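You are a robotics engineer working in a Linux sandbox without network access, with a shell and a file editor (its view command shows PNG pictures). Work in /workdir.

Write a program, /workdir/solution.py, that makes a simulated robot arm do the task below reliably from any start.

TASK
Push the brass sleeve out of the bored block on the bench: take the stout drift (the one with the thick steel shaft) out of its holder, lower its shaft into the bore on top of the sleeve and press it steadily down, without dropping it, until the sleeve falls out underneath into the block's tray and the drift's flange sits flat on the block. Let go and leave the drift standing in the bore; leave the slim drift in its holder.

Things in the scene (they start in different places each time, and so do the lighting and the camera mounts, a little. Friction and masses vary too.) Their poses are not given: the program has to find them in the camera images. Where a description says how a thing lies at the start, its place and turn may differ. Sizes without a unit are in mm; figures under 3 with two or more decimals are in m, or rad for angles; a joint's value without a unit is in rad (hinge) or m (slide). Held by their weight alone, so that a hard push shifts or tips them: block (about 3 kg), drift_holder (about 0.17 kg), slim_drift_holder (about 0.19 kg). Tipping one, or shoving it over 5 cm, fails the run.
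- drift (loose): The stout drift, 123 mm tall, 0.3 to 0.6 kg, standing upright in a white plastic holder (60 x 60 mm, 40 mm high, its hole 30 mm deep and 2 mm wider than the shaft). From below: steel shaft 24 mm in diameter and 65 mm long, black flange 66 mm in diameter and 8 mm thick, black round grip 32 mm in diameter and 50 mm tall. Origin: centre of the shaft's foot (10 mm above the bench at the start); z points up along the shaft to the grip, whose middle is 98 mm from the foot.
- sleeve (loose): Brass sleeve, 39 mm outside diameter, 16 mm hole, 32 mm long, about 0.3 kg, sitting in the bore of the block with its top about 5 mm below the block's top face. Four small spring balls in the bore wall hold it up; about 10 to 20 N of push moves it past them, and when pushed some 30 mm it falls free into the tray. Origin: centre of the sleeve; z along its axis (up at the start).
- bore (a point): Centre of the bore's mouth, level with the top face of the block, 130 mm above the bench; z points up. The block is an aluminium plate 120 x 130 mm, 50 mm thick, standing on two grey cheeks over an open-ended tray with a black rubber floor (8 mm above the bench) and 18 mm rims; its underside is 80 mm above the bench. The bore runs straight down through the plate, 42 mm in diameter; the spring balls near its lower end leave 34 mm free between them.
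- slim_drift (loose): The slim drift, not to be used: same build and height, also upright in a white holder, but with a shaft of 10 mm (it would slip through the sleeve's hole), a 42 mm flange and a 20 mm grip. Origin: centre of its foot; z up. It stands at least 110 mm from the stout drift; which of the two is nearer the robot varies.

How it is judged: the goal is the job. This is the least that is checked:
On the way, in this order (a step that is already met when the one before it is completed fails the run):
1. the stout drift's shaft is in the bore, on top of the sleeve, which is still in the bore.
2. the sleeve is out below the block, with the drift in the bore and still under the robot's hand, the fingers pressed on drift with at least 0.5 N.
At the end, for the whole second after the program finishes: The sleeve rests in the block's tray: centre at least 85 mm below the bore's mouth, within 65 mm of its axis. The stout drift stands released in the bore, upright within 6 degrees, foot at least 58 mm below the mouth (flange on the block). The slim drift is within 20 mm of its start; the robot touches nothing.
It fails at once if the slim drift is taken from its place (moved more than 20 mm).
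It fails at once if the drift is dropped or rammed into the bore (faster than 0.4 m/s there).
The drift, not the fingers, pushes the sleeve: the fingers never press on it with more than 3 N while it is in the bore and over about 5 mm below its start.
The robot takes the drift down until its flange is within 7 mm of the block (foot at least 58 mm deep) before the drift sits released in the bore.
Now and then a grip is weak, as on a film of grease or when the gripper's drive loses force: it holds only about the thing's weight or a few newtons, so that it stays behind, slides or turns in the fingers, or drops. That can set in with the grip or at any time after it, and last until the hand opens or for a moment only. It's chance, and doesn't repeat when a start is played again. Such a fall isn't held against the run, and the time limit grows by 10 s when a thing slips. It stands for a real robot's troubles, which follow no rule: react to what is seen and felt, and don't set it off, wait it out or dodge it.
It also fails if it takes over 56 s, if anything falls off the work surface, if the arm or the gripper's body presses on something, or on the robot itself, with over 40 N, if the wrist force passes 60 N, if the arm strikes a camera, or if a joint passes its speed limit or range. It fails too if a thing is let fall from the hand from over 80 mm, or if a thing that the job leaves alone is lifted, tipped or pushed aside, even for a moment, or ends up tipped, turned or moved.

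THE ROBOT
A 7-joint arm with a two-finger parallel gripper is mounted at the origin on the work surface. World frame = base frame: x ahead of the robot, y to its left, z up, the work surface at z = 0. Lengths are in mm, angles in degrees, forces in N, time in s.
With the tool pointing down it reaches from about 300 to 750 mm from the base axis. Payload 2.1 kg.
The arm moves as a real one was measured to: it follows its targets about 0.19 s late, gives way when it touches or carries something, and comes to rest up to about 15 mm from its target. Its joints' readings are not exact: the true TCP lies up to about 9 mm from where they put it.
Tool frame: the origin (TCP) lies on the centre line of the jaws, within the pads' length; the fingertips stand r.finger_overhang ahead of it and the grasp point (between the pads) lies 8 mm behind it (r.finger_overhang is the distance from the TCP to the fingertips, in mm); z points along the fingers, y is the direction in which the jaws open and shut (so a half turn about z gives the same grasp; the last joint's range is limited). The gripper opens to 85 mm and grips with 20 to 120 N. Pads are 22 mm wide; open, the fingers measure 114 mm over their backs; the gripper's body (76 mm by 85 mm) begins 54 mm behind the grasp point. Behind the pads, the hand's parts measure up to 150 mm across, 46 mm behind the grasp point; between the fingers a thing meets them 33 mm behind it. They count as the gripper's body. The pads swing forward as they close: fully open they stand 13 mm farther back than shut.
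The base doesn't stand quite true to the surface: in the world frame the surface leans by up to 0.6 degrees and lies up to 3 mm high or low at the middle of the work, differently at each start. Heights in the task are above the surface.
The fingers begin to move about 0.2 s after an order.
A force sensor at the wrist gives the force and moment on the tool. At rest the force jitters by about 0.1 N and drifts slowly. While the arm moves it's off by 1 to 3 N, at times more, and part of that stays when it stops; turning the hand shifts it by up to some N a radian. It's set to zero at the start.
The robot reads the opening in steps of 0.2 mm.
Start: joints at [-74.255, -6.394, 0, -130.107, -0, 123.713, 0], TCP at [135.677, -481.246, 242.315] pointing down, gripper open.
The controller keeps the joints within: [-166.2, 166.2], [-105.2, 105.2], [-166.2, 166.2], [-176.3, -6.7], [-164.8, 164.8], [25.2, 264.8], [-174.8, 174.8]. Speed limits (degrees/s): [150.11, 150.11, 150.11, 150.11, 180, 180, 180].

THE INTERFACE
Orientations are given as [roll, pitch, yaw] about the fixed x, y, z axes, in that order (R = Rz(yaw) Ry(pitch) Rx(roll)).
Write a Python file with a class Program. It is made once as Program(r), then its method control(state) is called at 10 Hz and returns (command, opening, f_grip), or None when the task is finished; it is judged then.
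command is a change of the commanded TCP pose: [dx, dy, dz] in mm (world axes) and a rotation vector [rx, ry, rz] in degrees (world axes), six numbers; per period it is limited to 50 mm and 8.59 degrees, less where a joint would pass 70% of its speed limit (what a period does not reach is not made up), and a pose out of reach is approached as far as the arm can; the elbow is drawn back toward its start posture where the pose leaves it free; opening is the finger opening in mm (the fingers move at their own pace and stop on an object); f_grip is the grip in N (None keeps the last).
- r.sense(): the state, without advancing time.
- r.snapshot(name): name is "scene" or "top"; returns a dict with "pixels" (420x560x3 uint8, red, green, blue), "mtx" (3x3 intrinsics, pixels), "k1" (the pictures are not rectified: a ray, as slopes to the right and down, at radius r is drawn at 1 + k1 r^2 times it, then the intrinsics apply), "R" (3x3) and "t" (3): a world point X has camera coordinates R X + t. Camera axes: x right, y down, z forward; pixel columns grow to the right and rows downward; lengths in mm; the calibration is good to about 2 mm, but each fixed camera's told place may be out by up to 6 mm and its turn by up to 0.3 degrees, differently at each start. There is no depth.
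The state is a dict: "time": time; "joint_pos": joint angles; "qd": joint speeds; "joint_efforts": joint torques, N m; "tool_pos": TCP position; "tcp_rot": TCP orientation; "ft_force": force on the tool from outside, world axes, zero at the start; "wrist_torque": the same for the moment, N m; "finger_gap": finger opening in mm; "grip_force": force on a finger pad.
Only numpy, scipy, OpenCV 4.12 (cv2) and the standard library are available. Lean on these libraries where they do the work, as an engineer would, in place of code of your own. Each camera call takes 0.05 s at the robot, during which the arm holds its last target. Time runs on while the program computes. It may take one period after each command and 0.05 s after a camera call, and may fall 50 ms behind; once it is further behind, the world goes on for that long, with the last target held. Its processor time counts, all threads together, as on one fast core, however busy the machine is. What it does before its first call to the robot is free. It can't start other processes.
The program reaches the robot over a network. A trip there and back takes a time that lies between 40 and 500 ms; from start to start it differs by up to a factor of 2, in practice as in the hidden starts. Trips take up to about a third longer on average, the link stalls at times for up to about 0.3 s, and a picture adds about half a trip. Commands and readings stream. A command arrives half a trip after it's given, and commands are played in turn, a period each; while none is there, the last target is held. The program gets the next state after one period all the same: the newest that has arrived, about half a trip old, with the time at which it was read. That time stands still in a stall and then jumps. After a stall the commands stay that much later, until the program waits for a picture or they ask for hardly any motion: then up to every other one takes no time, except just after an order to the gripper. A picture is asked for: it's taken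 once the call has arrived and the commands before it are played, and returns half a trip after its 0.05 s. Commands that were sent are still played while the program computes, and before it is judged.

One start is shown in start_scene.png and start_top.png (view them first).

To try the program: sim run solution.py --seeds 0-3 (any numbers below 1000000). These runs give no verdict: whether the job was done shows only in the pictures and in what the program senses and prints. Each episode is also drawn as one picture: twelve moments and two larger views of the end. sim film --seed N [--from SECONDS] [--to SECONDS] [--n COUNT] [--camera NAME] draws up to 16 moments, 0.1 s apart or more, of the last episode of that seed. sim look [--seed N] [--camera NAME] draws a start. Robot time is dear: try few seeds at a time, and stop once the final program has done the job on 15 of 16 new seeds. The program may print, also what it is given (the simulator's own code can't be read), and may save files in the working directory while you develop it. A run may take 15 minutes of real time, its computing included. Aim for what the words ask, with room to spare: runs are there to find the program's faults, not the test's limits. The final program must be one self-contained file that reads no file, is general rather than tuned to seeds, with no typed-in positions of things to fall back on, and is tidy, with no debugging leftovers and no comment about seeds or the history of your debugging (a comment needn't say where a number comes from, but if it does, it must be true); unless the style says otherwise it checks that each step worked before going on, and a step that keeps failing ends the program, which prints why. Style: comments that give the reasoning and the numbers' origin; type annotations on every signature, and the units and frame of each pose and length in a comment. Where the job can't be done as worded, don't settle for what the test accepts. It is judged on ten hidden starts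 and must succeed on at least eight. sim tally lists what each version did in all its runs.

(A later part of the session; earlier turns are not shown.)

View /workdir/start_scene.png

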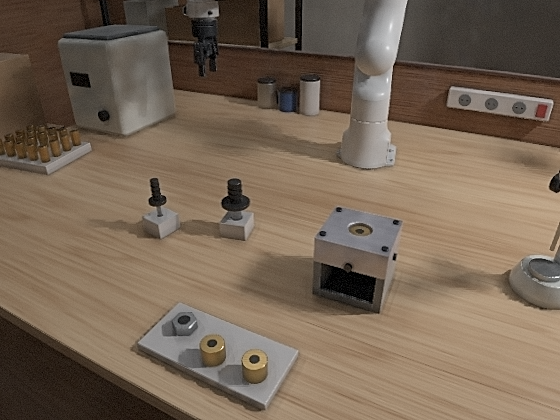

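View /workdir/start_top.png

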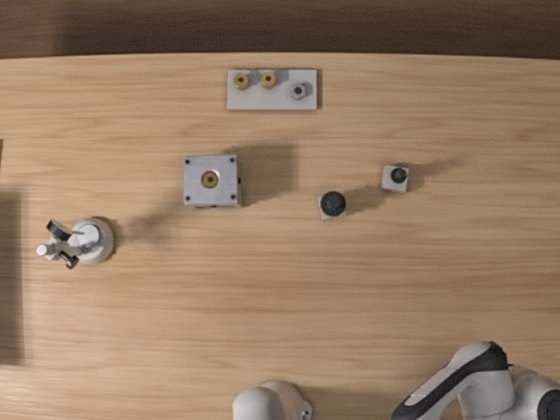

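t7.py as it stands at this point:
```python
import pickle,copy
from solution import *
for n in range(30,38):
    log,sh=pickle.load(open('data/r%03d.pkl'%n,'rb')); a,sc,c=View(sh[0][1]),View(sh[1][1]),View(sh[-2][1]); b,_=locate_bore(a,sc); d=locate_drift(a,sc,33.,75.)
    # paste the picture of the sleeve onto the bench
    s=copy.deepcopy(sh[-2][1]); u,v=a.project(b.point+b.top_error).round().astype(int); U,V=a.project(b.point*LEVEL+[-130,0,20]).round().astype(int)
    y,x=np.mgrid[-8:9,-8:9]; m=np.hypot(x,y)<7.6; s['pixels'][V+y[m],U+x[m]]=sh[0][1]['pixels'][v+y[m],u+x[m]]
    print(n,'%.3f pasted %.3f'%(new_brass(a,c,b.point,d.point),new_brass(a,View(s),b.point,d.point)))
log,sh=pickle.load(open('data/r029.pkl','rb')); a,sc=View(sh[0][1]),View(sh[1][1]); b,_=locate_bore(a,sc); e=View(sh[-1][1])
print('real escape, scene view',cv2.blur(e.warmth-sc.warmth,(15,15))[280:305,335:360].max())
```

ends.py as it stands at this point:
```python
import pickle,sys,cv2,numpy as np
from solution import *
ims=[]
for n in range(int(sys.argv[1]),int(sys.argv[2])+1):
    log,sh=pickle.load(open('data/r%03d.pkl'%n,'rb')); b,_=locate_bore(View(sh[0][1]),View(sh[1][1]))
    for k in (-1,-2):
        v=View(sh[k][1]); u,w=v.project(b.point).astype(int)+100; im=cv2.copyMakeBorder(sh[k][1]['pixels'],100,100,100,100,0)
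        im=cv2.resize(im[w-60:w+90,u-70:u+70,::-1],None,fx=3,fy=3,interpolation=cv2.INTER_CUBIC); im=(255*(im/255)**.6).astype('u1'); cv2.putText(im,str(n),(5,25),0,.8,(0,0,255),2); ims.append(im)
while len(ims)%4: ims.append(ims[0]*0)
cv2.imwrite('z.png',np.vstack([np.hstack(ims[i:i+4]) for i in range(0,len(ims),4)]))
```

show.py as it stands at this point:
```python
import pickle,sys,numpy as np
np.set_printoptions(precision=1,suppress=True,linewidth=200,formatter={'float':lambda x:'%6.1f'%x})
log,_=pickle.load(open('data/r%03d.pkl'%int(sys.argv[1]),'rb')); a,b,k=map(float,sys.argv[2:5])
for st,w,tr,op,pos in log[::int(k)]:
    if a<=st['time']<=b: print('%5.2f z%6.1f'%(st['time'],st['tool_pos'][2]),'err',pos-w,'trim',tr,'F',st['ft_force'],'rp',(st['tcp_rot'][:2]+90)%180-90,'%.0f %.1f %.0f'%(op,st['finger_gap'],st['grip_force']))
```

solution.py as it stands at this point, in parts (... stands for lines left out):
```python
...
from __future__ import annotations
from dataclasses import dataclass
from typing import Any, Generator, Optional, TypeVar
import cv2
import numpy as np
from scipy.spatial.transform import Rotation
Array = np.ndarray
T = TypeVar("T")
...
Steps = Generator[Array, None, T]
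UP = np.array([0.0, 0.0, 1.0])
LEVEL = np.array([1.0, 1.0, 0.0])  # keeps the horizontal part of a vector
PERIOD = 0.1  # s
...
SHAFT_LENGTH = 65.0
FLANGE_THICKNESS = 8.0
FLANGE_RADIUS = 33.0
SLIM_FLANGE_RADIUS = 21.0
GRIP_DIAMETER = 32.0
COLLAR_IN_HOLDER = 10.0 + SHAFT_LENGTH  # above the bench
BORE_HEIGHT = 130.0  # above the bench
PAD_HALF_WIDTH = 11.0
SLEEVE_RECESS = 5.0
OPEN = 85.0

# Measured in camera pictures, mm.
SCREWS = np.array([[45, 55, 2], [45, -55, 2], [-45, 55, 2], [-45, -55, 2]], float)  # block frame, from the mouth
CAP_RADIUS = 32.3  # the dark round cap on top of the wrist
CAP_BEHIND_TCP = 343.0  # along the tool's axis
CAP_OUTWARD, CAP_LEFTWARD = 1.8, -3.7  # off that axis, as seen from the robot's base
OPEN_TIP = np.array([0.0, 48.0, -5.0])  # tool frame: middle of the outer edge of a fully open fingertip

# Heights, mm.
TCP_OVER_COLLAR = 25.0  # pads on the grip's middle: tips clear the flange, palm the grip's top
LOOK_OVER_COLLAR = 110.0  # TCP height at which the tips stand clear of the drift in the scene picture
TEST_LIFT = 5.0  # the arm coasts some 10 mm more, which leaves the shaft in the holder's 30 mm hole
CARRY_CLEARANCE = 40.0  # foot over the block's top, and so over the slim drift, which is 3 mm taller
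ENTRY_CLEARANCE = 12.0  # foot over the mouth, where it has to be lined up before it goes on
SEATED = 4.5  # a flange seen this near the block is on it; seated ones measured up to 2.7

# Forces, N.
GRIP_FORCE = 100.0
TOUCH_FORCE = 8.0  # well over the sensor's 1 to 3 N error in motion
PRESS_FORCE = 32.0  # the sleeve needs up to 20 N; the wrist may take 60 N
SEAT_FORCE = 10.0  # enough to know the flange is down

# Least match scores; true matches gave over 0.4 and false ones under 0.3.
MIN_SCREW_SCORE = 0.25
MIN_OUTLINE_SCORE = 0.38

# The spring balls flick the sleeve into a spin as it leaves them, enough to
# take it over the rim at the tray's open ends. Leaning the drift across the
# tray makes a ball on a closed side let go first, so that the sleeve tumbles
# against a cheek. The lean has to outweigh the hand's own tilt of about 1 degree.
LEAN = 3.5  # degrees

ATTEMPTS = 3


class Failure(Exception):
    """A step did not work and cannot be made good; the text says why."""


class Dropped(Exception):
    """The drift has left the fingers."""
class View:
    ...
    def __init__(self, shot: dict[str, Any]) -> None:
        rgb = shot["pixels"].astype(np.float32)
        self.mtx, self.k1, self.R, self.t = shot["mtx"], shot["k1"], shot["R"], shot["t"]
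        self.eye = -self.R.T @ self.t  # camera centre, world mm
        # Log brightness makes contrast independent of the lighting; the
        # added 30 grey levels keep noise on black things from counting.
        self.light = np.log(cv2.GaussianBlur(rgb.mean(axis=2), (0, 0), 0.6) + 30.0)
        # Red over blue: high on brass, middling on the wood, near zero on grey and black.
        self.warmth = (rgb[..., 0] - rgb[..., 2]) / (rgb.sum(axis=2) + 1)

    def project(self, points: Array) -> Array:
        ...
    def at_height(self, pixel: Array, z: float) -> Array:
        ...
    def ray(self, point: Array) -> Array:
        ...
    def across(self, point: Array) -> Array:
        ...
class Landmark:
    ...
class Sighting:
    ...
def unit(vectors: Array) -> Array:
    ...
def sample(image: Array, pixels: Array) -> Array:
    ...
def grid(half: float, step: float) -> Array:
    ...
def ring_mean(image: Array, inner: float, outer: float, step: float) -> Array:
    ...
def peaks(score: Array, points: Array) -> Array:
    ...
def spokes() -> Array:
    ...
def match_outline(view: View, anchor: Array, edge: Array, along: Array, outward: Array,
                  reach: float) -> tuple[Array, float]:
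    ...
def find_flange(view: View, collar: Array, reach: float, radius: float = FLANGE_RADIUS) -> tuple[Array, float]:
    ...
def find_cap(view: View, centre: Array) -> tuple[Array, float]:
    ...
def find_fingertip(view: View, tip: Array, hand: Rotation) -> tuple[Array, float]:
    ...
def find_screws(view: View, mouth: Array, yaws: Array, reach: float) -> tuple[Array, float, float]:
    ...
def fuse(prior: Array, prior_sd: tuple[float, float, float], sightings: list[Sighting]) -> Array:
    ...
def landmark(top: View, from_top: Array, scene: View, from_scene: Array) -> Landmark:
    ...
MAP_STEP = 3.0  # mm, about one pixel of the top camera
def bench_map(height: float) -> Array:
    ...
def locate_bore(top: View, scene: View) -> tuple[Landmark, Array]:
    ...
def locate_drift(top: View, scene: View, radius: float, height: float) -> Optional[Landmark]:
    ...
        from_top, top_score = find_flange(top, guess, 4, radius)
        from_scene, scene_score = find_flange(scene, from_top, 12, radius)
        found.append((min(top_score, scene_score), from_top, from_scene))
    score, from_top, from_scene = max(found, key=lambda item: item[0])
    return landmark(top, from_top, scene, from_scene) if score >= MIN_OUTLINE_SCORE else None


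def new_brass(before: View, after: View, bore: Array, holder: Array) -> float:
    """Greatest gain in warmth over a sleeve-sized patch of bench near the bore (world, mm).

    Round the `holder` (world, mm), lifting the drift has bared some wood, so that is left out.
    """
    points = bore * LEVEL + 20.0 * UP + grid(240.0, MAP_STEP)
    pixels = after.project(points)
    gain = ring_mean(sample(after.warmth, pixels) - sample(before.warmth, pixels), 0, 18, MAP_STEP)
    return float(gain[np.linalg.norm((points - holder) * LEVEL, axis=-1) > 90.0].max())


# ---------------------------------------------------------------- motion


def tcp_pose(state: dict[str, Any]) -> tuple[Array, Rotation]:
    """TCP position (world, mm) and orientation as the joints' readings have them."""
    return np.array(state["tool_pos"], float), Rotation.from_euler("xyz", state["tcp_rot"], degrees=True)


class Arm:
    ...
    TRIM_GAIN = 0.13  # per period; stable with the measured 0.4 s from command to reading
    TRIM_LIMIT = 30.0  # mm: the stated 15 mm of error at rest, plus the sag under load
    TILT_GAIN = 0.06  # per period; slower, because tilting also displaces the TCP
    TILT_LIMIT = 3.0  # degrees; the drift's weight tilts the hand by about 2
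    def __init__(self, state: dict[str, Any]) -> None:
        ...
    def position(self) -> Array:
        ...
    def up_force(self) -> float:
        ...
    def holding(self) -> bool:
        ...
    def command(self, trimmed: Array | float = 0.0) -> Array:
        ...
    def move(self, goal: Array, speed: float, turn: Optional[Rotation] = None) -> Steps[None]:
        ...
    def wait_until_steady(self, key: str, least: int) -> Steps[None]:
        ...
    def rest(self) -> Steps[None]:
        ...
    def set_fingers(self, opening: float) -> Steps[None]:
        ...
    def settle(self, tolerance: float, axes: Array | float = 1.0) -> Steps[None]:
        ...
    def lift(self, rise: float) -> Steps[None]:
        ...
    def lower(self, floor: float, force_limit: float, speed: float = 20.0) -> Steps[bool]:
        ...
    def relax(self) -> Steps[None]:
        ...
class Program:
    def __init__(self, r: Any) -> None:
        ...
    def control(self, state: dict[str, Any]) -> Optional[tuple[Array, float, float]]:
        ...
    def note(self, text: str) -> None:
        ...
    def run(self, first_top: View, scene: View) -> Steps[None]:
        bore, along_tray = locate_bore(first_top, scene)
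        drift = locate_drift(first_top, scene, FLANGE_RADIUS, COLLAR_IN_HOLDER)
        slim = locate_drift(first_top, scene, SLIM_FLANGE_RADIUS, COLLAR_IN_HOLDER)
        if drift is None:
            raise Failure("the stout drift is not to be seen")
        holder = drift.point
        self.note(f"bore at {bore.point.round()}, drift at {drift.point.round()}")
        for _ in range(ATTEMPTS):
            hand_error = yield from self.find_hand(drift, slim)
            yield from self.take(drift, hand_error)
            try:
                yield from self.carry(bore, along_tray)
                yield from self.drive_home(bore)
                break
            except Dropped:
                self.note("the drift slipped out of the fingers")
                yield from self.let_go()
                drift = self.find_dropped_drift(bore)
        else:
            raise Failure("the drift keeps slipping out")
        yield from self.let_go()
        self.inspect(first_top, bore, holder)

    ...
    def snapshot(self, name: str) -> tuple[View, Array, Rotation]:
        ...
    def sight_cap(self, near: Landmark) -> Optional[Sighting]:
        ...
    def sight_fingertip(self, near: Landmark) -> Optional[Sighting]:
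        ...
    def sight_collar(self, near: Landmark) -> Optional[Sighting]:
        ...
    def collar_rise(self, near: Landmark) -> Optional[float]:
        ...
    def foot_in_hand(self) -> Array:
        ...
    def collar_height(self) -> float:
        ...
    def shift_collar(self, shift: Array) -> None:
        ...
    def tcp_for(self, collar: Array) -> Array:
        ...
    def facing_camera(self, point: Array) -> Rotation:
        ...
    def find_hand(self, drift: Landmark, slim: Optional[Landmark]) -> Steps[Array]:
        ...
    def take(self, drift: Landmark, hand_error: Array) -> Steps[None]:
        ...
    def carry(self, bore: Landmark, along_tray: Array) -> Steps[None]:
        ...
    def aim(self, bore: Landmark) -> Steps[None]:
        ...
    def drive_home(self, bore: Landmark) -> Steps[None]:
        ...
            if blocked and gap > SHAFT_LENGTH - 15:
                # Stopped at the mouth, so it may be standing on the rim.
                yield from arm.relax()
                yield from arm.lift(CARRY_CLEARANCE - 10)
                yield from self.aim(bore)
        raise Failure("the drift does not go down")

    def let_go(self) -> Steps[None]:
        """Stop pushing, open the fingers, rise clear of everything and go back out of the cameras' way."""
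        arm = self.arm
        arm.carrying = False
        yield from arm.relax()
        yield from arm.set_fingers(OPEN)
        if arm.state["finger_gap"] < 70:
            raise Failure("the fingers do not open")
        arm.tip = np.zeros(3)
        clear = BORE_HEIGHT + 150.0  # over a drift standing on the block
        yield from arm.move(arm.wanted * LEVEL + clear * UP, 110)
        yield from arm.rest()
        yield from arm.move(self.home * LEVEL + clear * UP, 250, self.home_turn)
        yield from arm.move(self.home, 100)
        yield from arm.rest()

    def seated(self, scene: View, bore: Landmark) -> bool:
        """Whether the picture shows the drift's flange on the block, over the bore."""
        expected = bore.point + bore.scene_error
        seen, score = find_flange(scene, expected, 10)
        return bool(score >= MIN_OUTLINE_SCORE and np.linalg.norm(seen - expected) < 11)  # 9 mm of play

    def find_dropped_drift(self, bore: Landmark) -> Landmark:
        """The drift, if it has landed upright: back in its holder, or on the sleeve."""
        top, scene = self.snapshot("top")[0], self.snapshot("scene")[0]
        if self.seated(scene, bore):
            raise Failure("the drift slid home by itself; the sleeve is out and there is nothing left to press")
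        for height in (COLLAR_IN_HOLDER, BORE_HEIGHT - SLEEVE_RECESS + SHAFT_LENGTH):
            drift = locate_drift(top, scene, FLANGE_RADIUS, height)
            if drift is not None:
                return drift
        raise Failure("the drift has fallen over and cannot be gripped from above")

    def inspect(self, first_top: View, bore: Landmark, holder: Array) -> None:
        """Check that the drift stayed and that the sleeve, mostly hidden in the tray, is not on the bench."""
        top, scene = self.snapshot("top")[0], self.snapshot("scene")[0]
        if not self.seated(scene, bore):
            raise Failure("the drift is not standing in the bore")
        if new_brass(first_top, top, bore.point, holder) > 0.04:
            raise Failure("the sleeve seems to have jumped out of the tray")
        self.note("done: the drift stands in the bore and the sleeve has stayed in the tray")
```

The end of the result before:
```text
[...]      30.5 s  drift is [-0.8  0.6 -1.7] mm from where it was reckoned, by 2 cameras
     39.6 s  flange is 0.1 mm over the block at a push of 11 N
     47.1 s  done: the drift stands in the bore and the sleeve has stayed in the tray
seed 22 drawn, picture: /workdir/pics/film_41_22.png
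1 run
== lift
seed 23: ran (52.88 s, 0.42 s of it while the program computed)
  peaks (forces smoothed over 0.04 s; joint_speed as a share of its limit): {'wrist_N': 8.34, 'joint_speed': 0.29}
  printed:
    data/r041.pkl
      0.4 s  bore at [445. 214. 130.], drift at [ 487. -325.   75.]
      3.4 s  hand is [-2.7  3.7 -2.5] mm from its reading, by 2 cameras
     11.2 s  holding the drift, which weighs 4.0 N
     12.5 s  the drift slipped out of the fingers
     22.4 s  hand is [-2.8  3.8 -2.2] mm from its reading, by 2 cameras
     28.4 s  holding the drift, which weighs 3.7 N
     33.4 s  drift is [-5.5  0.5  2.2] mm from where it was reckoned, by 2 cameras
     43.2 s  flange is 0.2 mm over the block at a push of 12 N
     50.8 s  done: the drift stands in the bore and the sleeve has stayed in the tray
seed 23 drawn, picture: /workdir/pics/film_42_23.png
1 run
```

```bash
cd /workdir; cat > edit.py <<'E'
s=open('solution.py').read()
def rep(a,b):
    global s
    assert s.count(a)==1,a
    s=s.replace(a,b)
def between(a,b,new):
    global s
    i=s.index(a); j=s.index(b,i) if b else len(s)
    s=s[:i]+new+s[j:]
between("def new_brass","\n\n# ---------------------------------------------------------------- motion",'''def new_brass(before: View, after: View, bore: Array, holder: Array) -> float:
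    """Greatest gain in warmth, from one picture to the other, on a spot of bench near the bore (world, mm).

    Shadows also warm the wood a little, so darkening counts against the gain. Behind the `holder`
    (world, mm) lifting the drift has bared some wood, so that part is left out.
    """
    points = bore * LEVEL + 20.0 * UP + grid(240.0, MAP_STEP)
    pixels = after.project(points)
    darkening = np.maximum(sample(before.light, pixels) - sample(after.light, pixels), 0)
    gain = ring_mean(sample(after.warmth, pixels) - sample(before.warmth, pixels) - K * darkening, 0, RR, MAP_STEP)
    return float(gain[np.linalg.norm((points - holder) * LEVEL, axis=-1) > 90.0].max())
''')
open('try.py','w').write(s)
E
python3 edit.py; cat > t7.py <<'E'
import pickle,copy,importlib
S=importlib.import_module('try'); globals().update(vars(S))
np.set_printoptions(precision=3,suppress=True,linewidth=200)
D=[]
for n in range(30,42):
    log,sh=pickle.load(open('data/r%03d.pkl'%n,'rb')); a,sc,c=View(sh[0][1]),View(sh[1][1]),View(sh[-2][1]); b,_=locate_bore(a,sc); d=locate_drift(a,sc,33.,75.)
    s=copy.deepcopy(sh[-2][1]); w=cv2.blur(a.warmth,(11,11))-cv2.blur(a.warmth,(31,31)); v,u=np.unravel_index(w[50:115,200:320].argmax(),(65,120)); u+=200; v+=50
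    U,V=a.project(b.point*LEVEL+[-130,0,20]).round().astype(int)
    y,x=np.mgrid[-8:9,-8:9]; m=np.hypot(x,y)<7.6; s['pixels'][V+y[m],U+x[m]]=sh[0][1]['pixels'][v+y[m],u+x[m]]
    D.append((a,c,View(s),b.point,d.point))
for S.K,S.RR in ((0,18),(0,7),(.05,7),(.1,7)):
    print(S.K,S.RR); print(np.array([[S.new_brass(a,c,b,d),S.new_brass(a,p,b,d)] for a,c,p,b,d in D]).T)
E
python3 t7.py; python3 ends.py 38 41; python3 show.py 39 20 27 3 | cut -c1-150; sim tally
```

View /workdir/z.png

```text
0 18
[[0.011 0.026 0.006 0.007 0.005 0.014 0.003 0.014 0.006 0.015 0.003 0.002]
 [0.023 0.039 0.037 0.022 0.011 0.032 0.052 0.016 0.031 0.015 0.042 0.02 ]]
0 7
[[0.048 0.056 0.018 0.02  0.007 0.03  0.009 0.034 0.007 0.035 0.009 0.005]
 [0.068 0.126 0.079 0.081 0.063 0.079 0.135 0.059 0.085 0.038 0.108 0.07 ]]
0.05 7
[[0.045 0.011 0.015 0.014 0.006 0.007 0.008 0.007 0.004 0.006 0.006 0.004]
 [0.045 0.098 0.046 0.058 0.061 0.057 0.114 0.056 0.058 0.018 0.08  0.045]]
0.1 7
[[0.043 0.007 0.013 0.01  0.005 0.006 0.008 0.006 0.004 0.006 0.006 0.004]
 [0.043 0.071 0.02  0.035 0.058 0.035 0.094 0.052 0.032 0.006 0.052 0.02 ]]
20.31 z 221.0 err [   1.6    0.7   14.4] trim [   5.5    4.7   15.7] F [   0.3   -0.3   -4.3] rp [  -2.7   -2.7] 0 30.6 67
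20.60 z 216.1 err [   1.6    0.9   15.6] trim [   5.0    4.4   15.7] F [   0.2   -0.1   -3.1] rp [  -2.6   -2.7] 0 30.6 68
20.88 z 215.4 err [   2.2    1.5   20.9] trim [   4.2    3.9   15.7] F [  -1.0   -0.2    1.0] rp [  -2.4   -2.7] 0 30.6 68
21.19 z 213.9 err [   4.0    1.8   25.4] trim [   3.0    3.2   15.7] F [   1.1    0.3    0.7] rp [  -2.0   -2.7] 0 33.5 0
21.51 z 206.7 err [   4.1    1.2   24.1] trim [   1.2    2.6   15.7] F [   0.4    0.1    0.5] rp [  -1.7   -2.7] 0 33.5 0
21.81 z 205.5 err [   4.1    1.1   29.0] trim [  -0.3    2.2   15.7] F [  -0.6    0.2    5.6] rp [  -1.7   -2.7] 0 33.5 3
22.11 z 203.7 err [   3.8    1.3   33.1] trim [  -1.9    1.7   15.7] F [   0.1    0.1    4.1] rp [  -1.6   -2.7] 0 33.5 2
22.40 z 187.9 err [  -3.3   -1.3   23.4] trim [  -1.5    1.8   15.7] F [  -0.3   -0.3   -0.3] rp [  -2.3   -2.7] 0 33.5 0
22.70 z 183.0 err [  -4.2   -1.9   24.5] trim [   0.2    2.5   15.7] F [   0.3   -0.0    0.0] rp [  -2.3   -2.7] 0 33.5 0
23.01 z 177.1 err [  -3.6   -1.4   24.5] trim [   1.7    3.2   15.7] F [  -0.2   -0.4    0.1] rp [  -2.3   -2.6] 0 33.5 0
23.29 z 172.0 err [  -3.9   -1.4   21.4] trim [   2.2    3.3   15.7] F [  -1.2   -0.5    1.3] rp [  -2.5   -2.6] 0 33.5 0
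23.59 z 168.8 err [  -3.7   -1.1   18.0] trim [   2.2    3.3   15.7] F [  -2.0   -0.8    2.3] rp [  -2.5   -2.5] 0 33.5 1
23.90 z 164.9 err [   0.2   -0.3   15.0] trim [   2.1    3.4   15.7] F [  -1.6   -1.6    1.8] rp [  -1.5   -1.4] 0 33.5 1
24.19 z 160.8 err [   3.1    0.6   14.2] trim [   1.2    3.2   15.7] F [  -0.9   -0.3    1.0] rp [  -0.5   -0.4] 0 33.5 0
24.51 z 158.3 err [   3.5    1.4   15.1] trim [  -0.2    2.8   15.7] F [  -0.2    0.3    0.2] rp [  -0.1   -0.2] 0 33.5 0
24.81 z 154.5 err [   2.7    1.5   15.3] trim [  -1.4    2.2   15.7] F [   0.0   -0.2   -0.2] rp [   0.0   -0.2] 0 33.5 0
25.10 z 151.7 err [   2.5    1.2   15.9] trim [  -2.3    1.7   15.7] F [   0.7    0.1    0.7] rp [   0.2   -0.1] 0 33.5 0
25.40 z 149.7 err [   2.6    1.1   17.1] trim [  -3.3    1.2   15.7] F [   0.9    0.0    1.0] rp [   0.4   -0.1] 0 33.5 0
25.69 z 147.2 err [   1.6    0.6   17.9] trim [  -4.1    0.9   15.7] F [   0.8    0.2    0.7] rp [   0.4   -0.1] 0 33.5 0
26.00 z 147.0 err [   1.6    0.6   20.0] trim [  -4.7    0.7   15.7] F [   0.1    0.2    4.0] rp [   0.4   -0.1] 0 33.5 2
26.30 z 146.9 err [   1.6    0.6   22.4] trim [  -5.4    0.4   15.7] F [   0.3    0.3    5.1] rp [   0.5   -0.1] 0 33.5 3
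26.60 z 146.9 err [   1.7    0.6   22.4] trim [  -5.4    0.4   15.7] F [   0.4    0.3    6.5] rp [   0.5   -0.1] 0 33.5 4
version 1, grab.py: 12 runs, on seeds 0-11; peak wrist force 0 N, highest fall 0 mm, largest shift of a thing to be left alone 0 mm
version 2, probe.py: 2 runs, on seeds 0-1; peak wrist force 1 N, highest fall 0 mm, largest shift of a thing to be left alone 0 mm
version 3, dev.py: 2 runs, on seeds 0-1; peak wrist force 9 N, highest fall 29 mm, largest shift of a thing to be left alone 2 mm
version 4, dev.py: 6 runs, on seeds 2-7; peak wrist force 8 N, highest fall 38 mm, largest shift of a thing to be left alone 6 mm
version 5, dev.py: 8 runs, on seeds 8-15; peak wrist force 9 N, highest fall 36 mm, largest shift of a thing to be left alone 4 mm
version 6, dev.py: 8 runs, on seeds 8-15; peak wrist force 10 N, highest fall 34 mm, largest shift of a thing to be left alone 4 mm
version 7, dev_stay.py: 1 runs, on seeds 20; peak wrist force 9 N, highest fall 35 mm, largest shift of a thing to be left alone 6 mm
version 8, dev_press.py: 1 runs, on seeds 21; peak wrist force 7 N, highest fall 33 mm, largest shift of a thing to be left alone 4 mm
version 9, dev_rim.py: 1 runs, on seeds 22; peak wrist force 29 N, highest fall 30 mm, largest shift of a thing to be left alone 0 mm
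version 10, dev_lift.py: 1 runs, on seeds 23; peak wrist force 8 N, highest fall 37 mm, largest shift of a thing to be left alone 11 mm
The program as it stands hasn't run.
```

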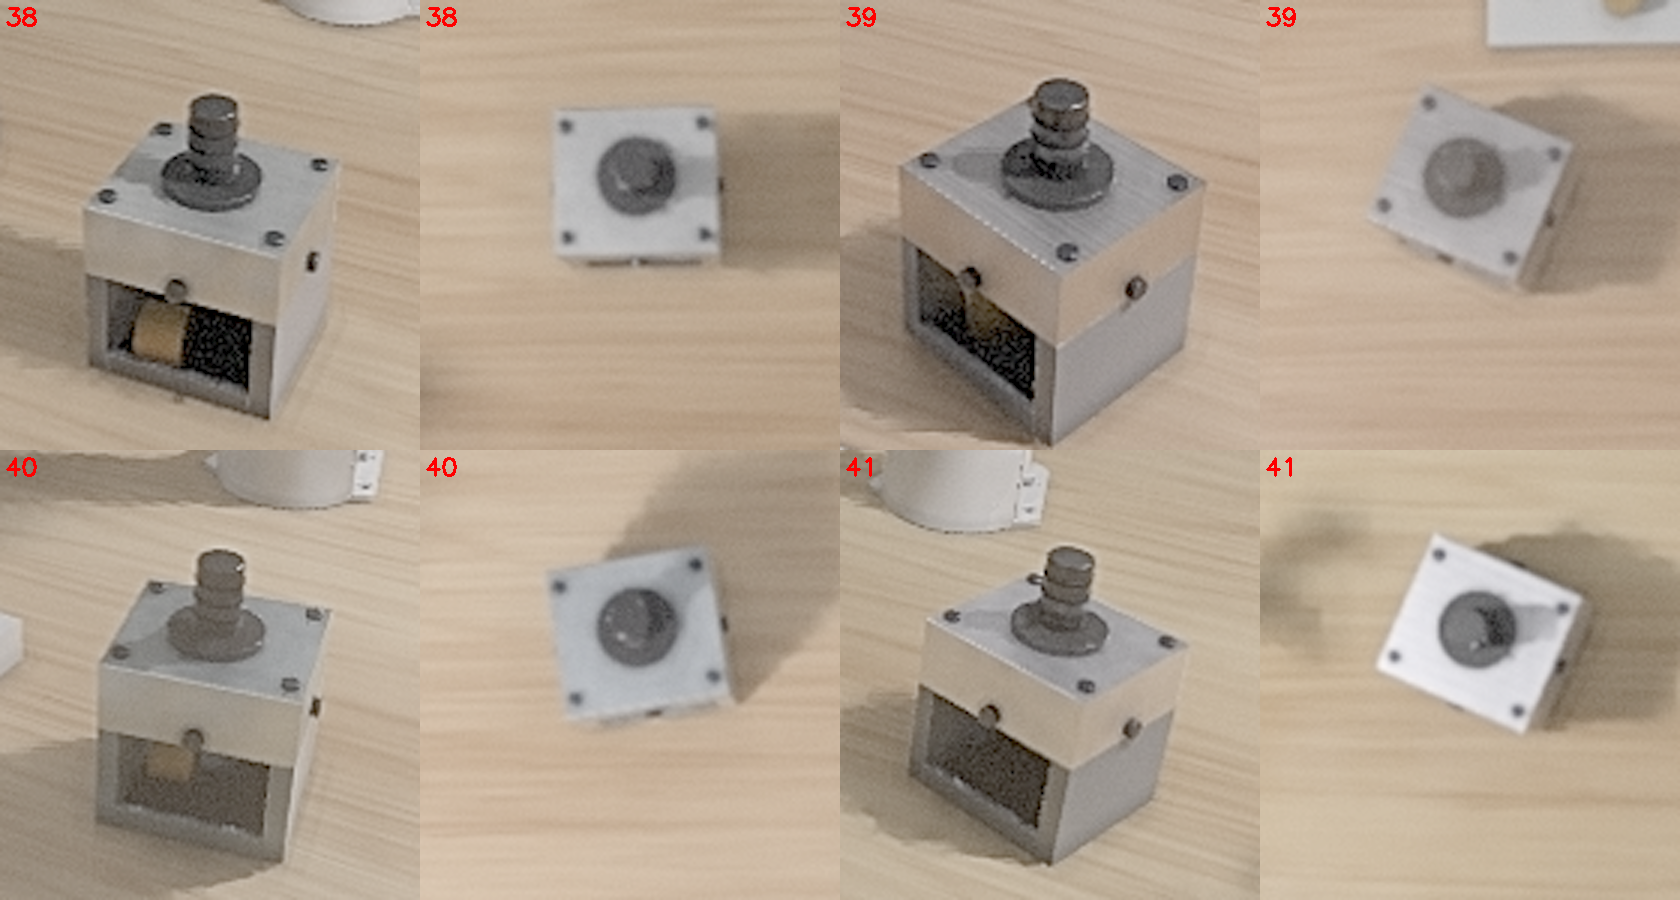

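```bash
cd /workdir; cat > edit.py <<'E'
s=open('solution.py').read()
def rep(a,b):
    global s
    assert s.count(a)==1,a
    s=s.replace(a,b)
def between(a,b,new):
    global s
    i=s.index(a); j=s.index(b,i) if b else len(s)
    s=s[:i]+new+s[j:]
between("def new_brass","\n\n# ---------------------------------------------------------------- motion",'''def change_by_block(before: View, after: View, bore: Array, along_tray: Array, holder: Array) -> float:
    """Strongest sleeve-sized change between two top pictures on the bench round the bore (world, mm).

    The block's top face and the `holder` (world, mm) are left out, as they were meant to change.
    """
    points = bore + grid(180.0, MAP_STEP)
    pixels = after.project(points)
    change = sample(after.light, pixels) - sample(before.light, pixels)
    local = np.abs((points - bore) @ np.c_[along_tray, np.cross(UP, along_tray)])
    holder_drawn_at = after.at_height(after.project(holder), bore[2])
    change[(local < BLOCK_HALF_SIZE).all(axis=-1) | (np.linalg.norm(points - holder_drawn_at, axis=-1) < 60)] = np.median(change)
    # Fine detail only: the drift's shadow has moved too, but it is soft.
    detail = np.abs(ring_mean(change, 0, 4, MAP_STEP) - ring_mean(change, 0, 15, MAP_STEP))
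    return float(ring_mean(detail, 0, 18, MAP_STEP).max())
''')
rep("SLEEVE_RECESS =","BLOCK_HALF_SIZE = np.array([60.0, 65.0])  # along and across the tray\nSLEEVE_RECESS =")
open('try.py','w').write(s)
E
python3 edit.py; sed -i 's/b,_=locate_bore/b,al=locate_bore/; s/b.point,d.point))/b.point+b.top_error,al,d.point))/; /^for S.K/,$d' t7.py; echo "print(np.array([[S.change_by_block(a,c,*r),S.change_by_block(a,p,*r)] for a,c,p,*r in D]).T)" >> t7.py; python3 t7.py
```

```text
[[0.022 0.007 0.018 0.017 0.011 0.012 0.016 0.011 0.011 0.008 0.008 0.008]
 [0.078 0.085 0.102 0.08  0.153 0.082 0.115 0.12  0.072 0.055 0.076 0.072]]
```

```bash
cd /workdir; cp try.py solution.py; cat > edit.py <<'E'
s=open('solution.py').read()
def rep(a,b):
    global s
    assert s.count(a)==1,a
    s=s.replace(a,b)
def between(a,b,new):
    global s
    i=s.index(a); j=s.index(b,i) if b else len(s)
    s=s[:i]+new+s[j:]
rep('''    change[(local < BLOCK_HALF_SIZE).all(axis=-1) | (np.linalg.norm(points - holder_drawn_at, axis=-1) < 60)] = np.median(change)
''','''    left_out = (local < BLOCK_HALF_SIZE).all(axis=-1) | (np.linalg.norm(points - holder_drawn_at, axis=-1) < 60)
    change[left_out] = np.median(change)
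''')
rep('''        # Red over blue: high on brass, middling on the wood, near zero on grey and black.''','''        # Red over blue: high on brass, middling on wood, near zero on grey and black.''')
rep("MIN_OUTLINE_SCORE = 0.38\n","MIN_OUTLINE_SCORE = 0.38\n# Bare bench gave changes of about 0.02 at most, and a sleeve pasted into the picture over 0.05.\nMAX_BENCH_CHANGE = 0.04\n")
rep("# Least match scores; true matches gave over 0.4 and false ones under 0.3.","# Least match scores, between those measured for true and for false matches.")
rep("ATTEMPTS = 3\n","ATTEMPTS = 3\nLAST_CALL = 49.0  # s; after this, the 5 s for the final inspection would endanger the 56 s limit\n")
rep('''                yield from self.let_go()
                drift =''','''                yield from self.let_go()
                yield from self.stand_back()
                drift =''')
rep('''        self.inspect(first_top, bore, holder)
''','''        if self.arm.state["time"] > LAST_CALL:
            self.note("done: the drift is seated and released; no time is left to look for the sleeve")
            return
        yield from self.stand_back()
        self.inspect(first_top, bore, along_tray, holder)
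''')
between("    def let_go(","    def seated(",'''    def let_go(self) -> Steps[None]:
        """Stop pushing, open the fingers and rise clear of everything."""
        arm = self.arm
        arm.carrying = False
        yield from arm.relax()
        yield from arm.set_fingers(OPEN)
        if arm.state["finger_gap"] < 70:
            raise Failure("the fingers do not open")
        arm.tip = np.zeros(3)
        yield from arm.move(arm.wanted * LEVEL + CLEAR_HEIGHT * UP, 110)
        yield from arm.rest()

    def stand_back(self) -> Steps[None]:
        """Return to the start pose, from which the arm hides nothing."""
        yield from self.arm.move(self.home * LEVEL + CLEAR_HEIGHT * UP, 250, self.home_turn)
        yield from self.arm.move(self.home, 100)
        yield from self.arm.rest()

''')
rep("SEATED = 4.5","CLEAR_HEIGHT = 280.0  # TCP height that passes over a drift standing on the block (253)\nSEATED = 4.5")
rep("bore: Landmark, holder: Array) -> None:","bore: Landmark, along_tray: Array, holder: Array) -> None:")
rep("new_brass(first_top, top, bore.point, holder) > 0.04","change_by_block(first_top, top, bore.point + bore.top_error, along_tray, holder) > MAX_BENCH_CHANGE")
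rep("and the sleeve has stayed in the tray","and no sleeve is seen outside the tray")
rep("the sleeve is out and there is nothing left to press","there is nothing left to press")
open('solution.py','w').write(s)
E
python3 edit.py; awk 'length>120' solution.py; sed -n 1,95p solution.py; sed -n '/^class Program/,$p' solution.py
```

```text
"""Push the brass sleeve out of the bored block with the stout drift.

The cameras' calibration and the arm's readings are each out by about as much
as the shaft's 9 mm of play in the bore. So the first pictures only lead the
hand near a target; there the hand, or the drift in it, is measured against
the target in the same cameras, where most of those errors cancel. The press
is then governed by the wrist force.

Units: mm, degrees, N, s. Points and vectors are in the world frame unless a
comment says otherwise; pixels are (column, row).
"""
from __future__ import annotations

from dataclasses import dataclass
from typing import Any, Generator, Optional, TypeVar

import cv2
import numpy as np
from scipy.spatial.transform import Rotation

Array = np.ndarray
T = TypeVar("T")
# A stretch of the job: yields one pose change per period, then returns a T.
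Steps = Generator[Array, None, T]

UP = np.array([0.0, 0.0, 1.0])
LEVEL = np.array([1.0, 1.0, 0.0])  # keeps the horizontal part of a vector
PERIOD = 0.1  # s

# From the task's description, mm. A drift is placed by its "collar": the
# centre of the flange's underside.
SHAFT_LENGTH = 65.0
FLANGE_THICKNESS = 8.0
FLANGE_RADIUS = 33.0
SLIM_FLANGE_RADIUS = 21.0
GRIP_DIAMETER = 32.0
COLLAR_IN_HOLDER = 10.0 + SHAFT_LENGTH  # above the bench
BORE_HEIGHT = 130.0  # above the bench
PAD_HALF_WIDTH = 11.0
BLOCK_HALF_SIZE = np.array([60.0, 65.0])  # along and across the tray
SLEEVE_RECESS = 5.0
OPEN = 85.0

# Measured in camera pictures, mm.
SCREWS = np.array([[45, 55, 2], [45, -55, 2], [-45, 55, 2], [-45, -55, 2]], float)  # block frame, from the mouth
CAP_RADIUS = 32.3  # the dark round cap on top of the wrist
CAP_BEHIND_TCP = 343.0  # along the tool's axis
CAP_OUTWARD, CAP_LEFTWARD = 1.8, -3.7  # off that axis, as seen from the robot's base
OPEN_TIP = np.array([0.0, 48.0, -5.0])  # tool frame: middle of the outer edge of a fully open fingertip

# Heights, mm.
TCP_OVER_COLLAR = 25.0  # pads on the grip's middle: tips clear the flange, palm the grip's top
LOOK_OVER_COLLAR = 110.0  # TCP height at which the tips stand clear of the drift in the scene picture
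TEST_LIFT = 5.0  # the arm coasts some 10 mm more, which leaves the shaft in the holder's 30 mm hole
CARRY_CLEARANCE = 40.0  # foot over the block's top, and so over the slim drift, which is 3 mm taller
ENTRY_CLEARANCE = 12.0  # foot over the mouth, where it has to be lined up before it goes on
CLEAR_HEIGHT = 280.0  # TCP height that passes over a drift standing on the block (253)
SEATED = 4.5  # a flange seen this near the block is on it; seated ones measured up to 2.7

# Forces, N.
GRIP_FORCE = 100.0
TOUCH_FORCE = 8.0  # well over the sensor's 1 to 3 N error in motion
PRESS_FORCE = 32.0  # the sleeve needs up to 20 N; the wrist may take 60 N
SEAT_FORCE = 10.0  # enough to know the flange is down

# Least match scores, between those measured for true and for false matches.
MIN_SCREW_SCORE = 0.25
MIN_OUTLINE_SCORE = 0.38
# Bare bench gave changes of about 0.02 at most, and a sleeve pasted into the picture over 0.05.
MAX_BENCH_CHANGE = 0.04

# The spring balls flick the sleeve into a spin as it leaves them, enough to
# take it over the rim at the tray's open ends. Leaning the drift across the
# tray makes a ball on a closed side let go first, so that the sleeve tumbles
# against a cheek. The lean has to outweigh the hand's own tilt of about 1 degree.
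LEAN = 3.5  # degrees

ATTEMPTS = 3
LAST_CALL = 49.0  # s; after this, the 5 s for the final inspection would endanger the 56 s limit


class Failure(Exception):
    """A step did not work and cannot be made good; the text says why."""


class Dropped(Exception):
    """The drift has left the fingers."""


# ---------------------------------------------------------------- vision


class View:
    """One picture with its camera's calibration."""

class Program:
    def __init__(self, r: Any) -> None:
        cv2.setNumThreads(1)  # the time of all threads counts
        self.r = r
        self.arm = Arm(r.sense())
        top, scene = View(r.snapshot("top")), View(r.snapshot("scene"))
        self.eye = scene.eye  # world, mm
        self.home, self.home_turn = self.arm.wanted, self.arm.turn  # world, mm; clear of both cameras' views
        self.collar_in_hand = np.zeros(3)  # tool frame, mm, from the TCP as read
        self.job = self.run(top, scene)

    def control(self, state: dict[str, Any]) -> Optional[tuple[Array, float, float]]:
        self.arm.state = state
        try:
            change = next(self.job, None)
        except Failure as why:
            self.note(f"stopped: {why}")
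            return None
        return None if change is None else (change, self.arm.opening, GRIP_FORCE)

    def note(self, text: str) -> None:
        print(f"{self.arm.state['time']:5.1f} s  {text}")

    def run(self, first_top: View, scene: View) -> Steps[None]:
        bore, along_tray = locate_bore(first_top, scene)
        drift = locate_drift(first_top, scene, FLANGE_RADIUS, COLLAR_IN_HOLDER)
        slim = locate_drift(first_top, scene, SLIM_FLANGE_RADIUS, COLLAR_IN_HOLDER)
        if drift is None:
            raise Failure("the stout drift is not to be seen")
        holder = drift.point
        self.note(f"bore at {bore.point.round()}, drift at {drift.point.round()}")
        for _ in range(ATTEMPTS):
            hand_error = yield from self.find_hand(drift, slim)
            yield from self.take(drift, hand_error)
            try:
                yield from self.carry(bore, along_tray)
                yield from self.drive_home(bore)
                break
            except Dropped:
                self.note("the drift slipped out of the fingers")
                yield from self.let_go()
                yield from self.stand_back()
                drift = self.find_dropped_drift(bore)
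        else:
            raise Failure("the drift keeps slipping out")
        yield from self.let_go()
        if self.arm.state["time"] > LAST_CALL:
            self.note("done: the drift is seated and released; no time is left to look for the sleeve")
            return
        yield from self.stand_back()
        self.inspect(first_top, bore, along_tray, holder)

    # Measurements next to a landmark.

    def snapshot(self, name: str) -> tuple[View, Array, Rotation]:
        """A picture, and the TCP's pose (world, mm) as read when it was taken."""
        view = View(self.r.snapshot(name))
        return (view, *tcp_pose(self.r.sense()))

    def sight_cap(self, near: Landmark) -> Optional[Sighting]:
        """How far the hand is from its reading, by the top camera."""
        top, tcp, hand = self.snapshot("top")
        outward = unit(tcp * LEVEL)
        off_axis = CAP_OUTWARD * outward + CAP_LEFTWARD * np.cross(UP, outward)
        expected = tcp + hand.apply([0, 0, -CAP_BEHIND_TCP]) + off_axis + near.top_error
        seen, score = find_cap(top, expected)
        # 2 mm: the cap is far above the fingers, so small errors of angle show.
        return Sighting(seen - expected, top.across(seen), 2.0) if score >= MIN_OUTLINE_SCORE else None

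    def sight_fingertip(self, near: Landmark) -> Optional[Sighting]:
        """How far the open hand is from its reading, by the scene camera."""
        scene, tcp, hand = self.snapshot("scene")
        near_side = np.sign(hand.apply([0, 1, 0]) @ (self.eye - tcp))
        expected = tcp + hand.apply(OPEN_TIP * [1, near_side, 1]) + near.scene_error
        seen, score = find_fingertip(scene, expected, hand)
        return Sighting(seen - expected, scene.across(seen), 1.0) if score >= MIN_OUTLINE_SCORE else None

    def sight_collar(self, near: Landmark) -> Optional[Sighting]:
        """How far the held drift is from where it is reckoned to be, by the scene camera."""
        scene, tcp, hand = self.snapshot("scene")
        expected = tcp + hand.apply(self.collar_in_hand) + near.scene_error
        seen, score = find_flange(scene, expected, 14)
        return Sighting(seen - expected, scene.across(seen), 0.7) if score >= MIN_OUTLINE_SCORE else None

    def collar_rise(self, near: Landmark) -> Optional[float]:
        """How much higher (mm) the drift is than reckoned, given that it can only slide up or down."""
        sighting = self.sight_collar(near)
        return None if sighting is None else float(fuse(np.zeros(3), (1, 1, 50), [sighting])[2])

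    # The drift in the hand.

    @property
    def foot_in_hand(self) -> Array:
        """The centre of the shaft's foot (tool frame, mm)."""
        return self.collar_in_hand + [0, 0, SHAFT_LENGTH]

    def collar_height(self) -> float:
        """The reckoned height (world, mm) of the held drift's collar."""
        tcp, hand = tcp_pose(self.arm.state)
        return float((tcp + hand.apply(self.collar_in_hand))[2])

    def shift_collar(self, shift: Array) -> None:
        """Correct the drift's reckoned place in the hand by `shift` (world, mm)."""
        self.collar_in_hand = self.collar_in_hand + self.arm.turn.inv().apply(shift)

    def tcp_for(self, collar: Array) -> Array:
        """The TCP reading (world, mm) that brings the held drift's collar to `collar`."""
        return collar - self.arm.turn.apply(self.collar_in_hand)

    def facing_camera(self, point: Array) -> Rotation:
        """Hand pointing down at `point` (world, mm), its jaws in line with the scene camera.

        The jaws then centre the drift in the one direction that this camera judges badly.
        """
        dx, dy, _ = self.eye - point
        return Rotation.from_euler("xyz", [180, 0, np.degrees(np.arctan2(dy, dx)) - 90], degrees=True)

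    # The steps.

    def find_hand(self, drift: Landmark, slim: Optional[Landmark]) -> Steps[Array]:
        """Hover over the drift; returns how far (world, mm) the hand is from its reading."""
        place = drift.point + LOOK_OVER_COLLAR * UP
        if slim is not None:
            # The slim drift looks like a finger: stay 45 mm to its side in the scene picture.
            sideways = unit(np.cross(UP, self.eye - slim.point))
            aside = float((place - slim.point) @ sideways)
            place = place + sideways * np.copysign(max(45.0 - abs(aside), 0.0), aside)
        yield from self.arm.move(place, 220, self.facing_camera(drift.point))
        yield from self.arm.rest()
        for _ in range(ATTEMPTS):
            sightings = [s for s in (self.sight_fingertip(drift), self.sight_cap(drift)) if s is not None]
            if sightings:
                error = fuse(np.zeros(3), (6, 6, 4), sightings)
                self.note(f"hand is {error.round(1)} mm from its reading, by {len(sightings)} cameras")
                return error
        raise Failure("neither camera sees the hand")

    def take(self, drift: Landmark, hand_error: Array) -> Steps[None]:
        """Grip the drift and prove the grip with a short lift, while a slip is still harmless."""
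        arm = self.arm
        grasp = drift.point + TCP_OVER_COLLAR * UP - hand_error
        yield from arm.move(grasp + 60 * UP, 80)  # the tips are still above the drift
        for _ in range(ATTEMPTS):
            yield from arm.move(grasp, 45)
            yield from arm.rest()
            yield from arm.settle(1.8)
            empty = arm.up_force
            yield from arm.set_fingers(0.0)
            if arm.holding:
                tcp, hand = tcp_pose(arm.state)
                self.collar_in_hand = hand.inv().apply(drift.point - tcp)
                before = self.collar_rise(drift)
                yield from arm.lift(TEST_LIFT)
                after = self.collar_rise(drift)
                if before is None or after is None:
                    followed = empty - arm.up_force > 2.0  # N; the drift weighs at least 3
                else:
                    followed = before - after < 2.5
                if arm.holding and followed:
                    self.note(f"holding the drift, which weighs {empty - arm.up_force:.1f} N")
                    arm.carrying = True
                    return
                yield from arm.lower(grasp[2] + 5.0, empty + TOUCH_FORCE)
                yield from arm.relax()
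            self.note("the grip did not hold; opening to grip again")
            yield from arm.set_fingers(OPEN)
        raise Failure("the drift does not stay in the fingers")

    def carry(self, bore: Landmark, along_tray: Array) -> Steps[None]:
        """Straight up out of the holder, then over to the bore, taking on the lean on the way."""
        arm = self.arm
        over = bore.point + (SHAFT_LENGTH + CARRY_CLEARANCE) * UP
        height = self.tcp_for(over)[2]
        yield from arm.move(arm.wanted * LEVEL + height * UP, 110)
        for _ in range(10):
            if arm.position[2] > height - 25:
                break
            yield arm.command(LEVEL)
        # Of the two cheeks, the sleeve is sent to the one whose inside the scene camera sees.
        side = np.sign(np.cross(UP, along_tray) @ (self.eye - over))
        turn = Rotation.from_rotvec(-side * LEAN * along_tray, degrees=True) * self.facing_camera(over)
        yield from arm.move(bore.point + CARRY_CLEARANCE * UP - turn.apply(self.foot_in_hand), 200, turn)
        yield from arm.rest()

    def aim(self, bore: Landmark) -> Steps[None]:
        """Measure the held drift against the bore and bring its foot down to just over the mouth."""
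        arm = self.arm
        collar = self.sight_collar(bore) or self.sight_collar(bore)
        if collar is None:
            raise Failure("the drift is not to be seen in the hand")
        sightings = [collar]
        cap = self.sight_cap(bore)
        if cap is not None:
            # Along the jaws the drift is on the hand's axis, which the cap shows.
            jaws = arm.turn.apply([0, 1, 0])
            sightings.append(Sighting(cap.value - arm.turn.apply(self.collar_in_hand), np.outer(jaws, jaws), cap.sd))
        shift = fuse(np.zeros(3), (6, 6, 8), sightings)  # loose in height, as the drift may have slid
        self.shift_collar(shift)
        self.note(f"drift is {shift.round(1)} mm from where it was reckoned, by {len(sightings)} cameras")
        arm.tip = self.foot_in_hand
        entry = bore.point + ENTRY_CLEARANCE * UP - arm.turn.apply(self.foot_in_hand)
        arm.wanted = entry * LEVEL + arm.wanted * UP
        # Only downward from here on: a reversal of the joints' friction throws the foot 7 mm sideways.
        yield from arm.lower(entry[2], arm.up_force + TOUCH_FORCE, 14)
        yield from arm.settle(2.5, LEVEL)

    def drive_home(self, bore: Landmark) -> Steps[None]:
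        """Press until the flange is seen on the block, which leaves the sleeve no room in the bore."""
        arm = self.arm
        hanging = arm.up_force
        yield from self.aim(bore)
        for _ in range(ATTEMPTS):
            blocked = yield from arm.lower(self.tcp_for(bore.point + 17 * UP)[2], hanging + PRESS_FORCE)
            if not blocked:
                # The sleeve is gone by now: stand the drift up about its foot and set it down lightly.
                upright = self.facing_camera(bore.point)
                swing = (arm.turn.apply(arm.tip) - upright.apply(arm.tip)) * LEVEL
                yield from arm.move(arm.wanted + swing, 8, upright)
                yield from arm.lower(self.tcp_for(bore.point - 25 * UP)[2], hanging + SEAT_FORCE)
            yield from arm.rest()
            rise = self.collar_rise(bore)
            if rise is None:
                raise Failure("the drift is not to be seen at the bore")
            self.shift_collar(rise * UP)
            gap = self.collar_height() - bore.point[2]
            self.note(f"flange is {gap:.1f} mm over the block at a push of {arm.up_force - hanging:.0f} N")
            if gap < SEATED:
                return
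            if blocked and gap > SHAFT_LENGTH - 15:
                # Stopped at the mouth, so it may be standing on the rim.
                yield from arm.relax()
                yield from arm.lift(CARRY_CLEARANCE - 10)
                yield from self.aim(bore)
        raise Failure("the drift does not go down")

    def let_go(self) -> Steps[None]:
        """Stop pushing, open the fingers and rise clear of everything."""
        arm = self.arm
        arm.carrying = False
        yield from arm.relax()
        yield from arm.set_fingers(OPEN)
        if arm.state["finger_gap"] < 70:
            raise Failure("the fingers do not open")
        arm.tip = np.zeros(3)
        yield from arm.move(arm.wanted * LEVEL + CLEAR_HEIGHT * UP, 110)
        yield from arm.rest()

    def stand_back(self) -> Steps[None]:
        """Return to the start pose, from which the arm hides nothing."""
        yield from self.arm.move(self.home * LEVEL + CLEAR_HEIGHT * UP, 250, self.home_turn)
        yield from self.arm.move(self.home, 100)
        yield from self.arm.rest()

    def seated(self, scene: View, bore: Landmark) -> bool:
        """Whether the picture shows the drift's flange on the block, over the bore."""
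        expected = bore.point + bore.scene_error
        seen, score = find_flange(scene, expected, 10)
        return bool(score >= MIN_OUTLINE_SCORE and np.linalg.norm(seen - expected) < 11)  # 9 mm of play

    def find_dropped_drift(self, bore: Landmark) -> Landmark:
        """The drift, if it has landed upright: back in its holder, or on the sleeve."""
        top, scene = self.snapshot("top")[0], self.snapshot("scene")[0]
        if self.seated(scene, bore):
            raise Failure("the drift slid home by itself; there is nothing left to press")
        for height in (COLLAR_IN_HOLDER, BORE_HEIGHT - SLEEVE_RECESS + SHAFT_LENGTH):
            drift = locate_drift(top, scene, FLANGE_RADIUS, height)
            if drift is not None:
                return drift
        raise Failure("the drift has fallen over and cannot be gripped from above")

    def inspect(self, first_top: View, bore: Landmark, along_tray: Array, holder: Array) -> None:
        """Check that the drift stayed and that the sleeve, mostly hidden in the tray, is not on the bench."""
        top, scene = self.snapshot("top")[0], self.snapshot("scene")[0]
        if not self.seated(scene, bore):
            raise Failure("the drift is not standing in the bore")
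        if change_by_block(first_top, top, bore.point + bore.top_error, along_tray, holder) > MAX_BENCH_CHANGE:
            raise Failure("the sleeve seems to have jumped out of the tray")
        self.note("done: the drift stands in the bore and no sleeve is seen outside the tray")
```

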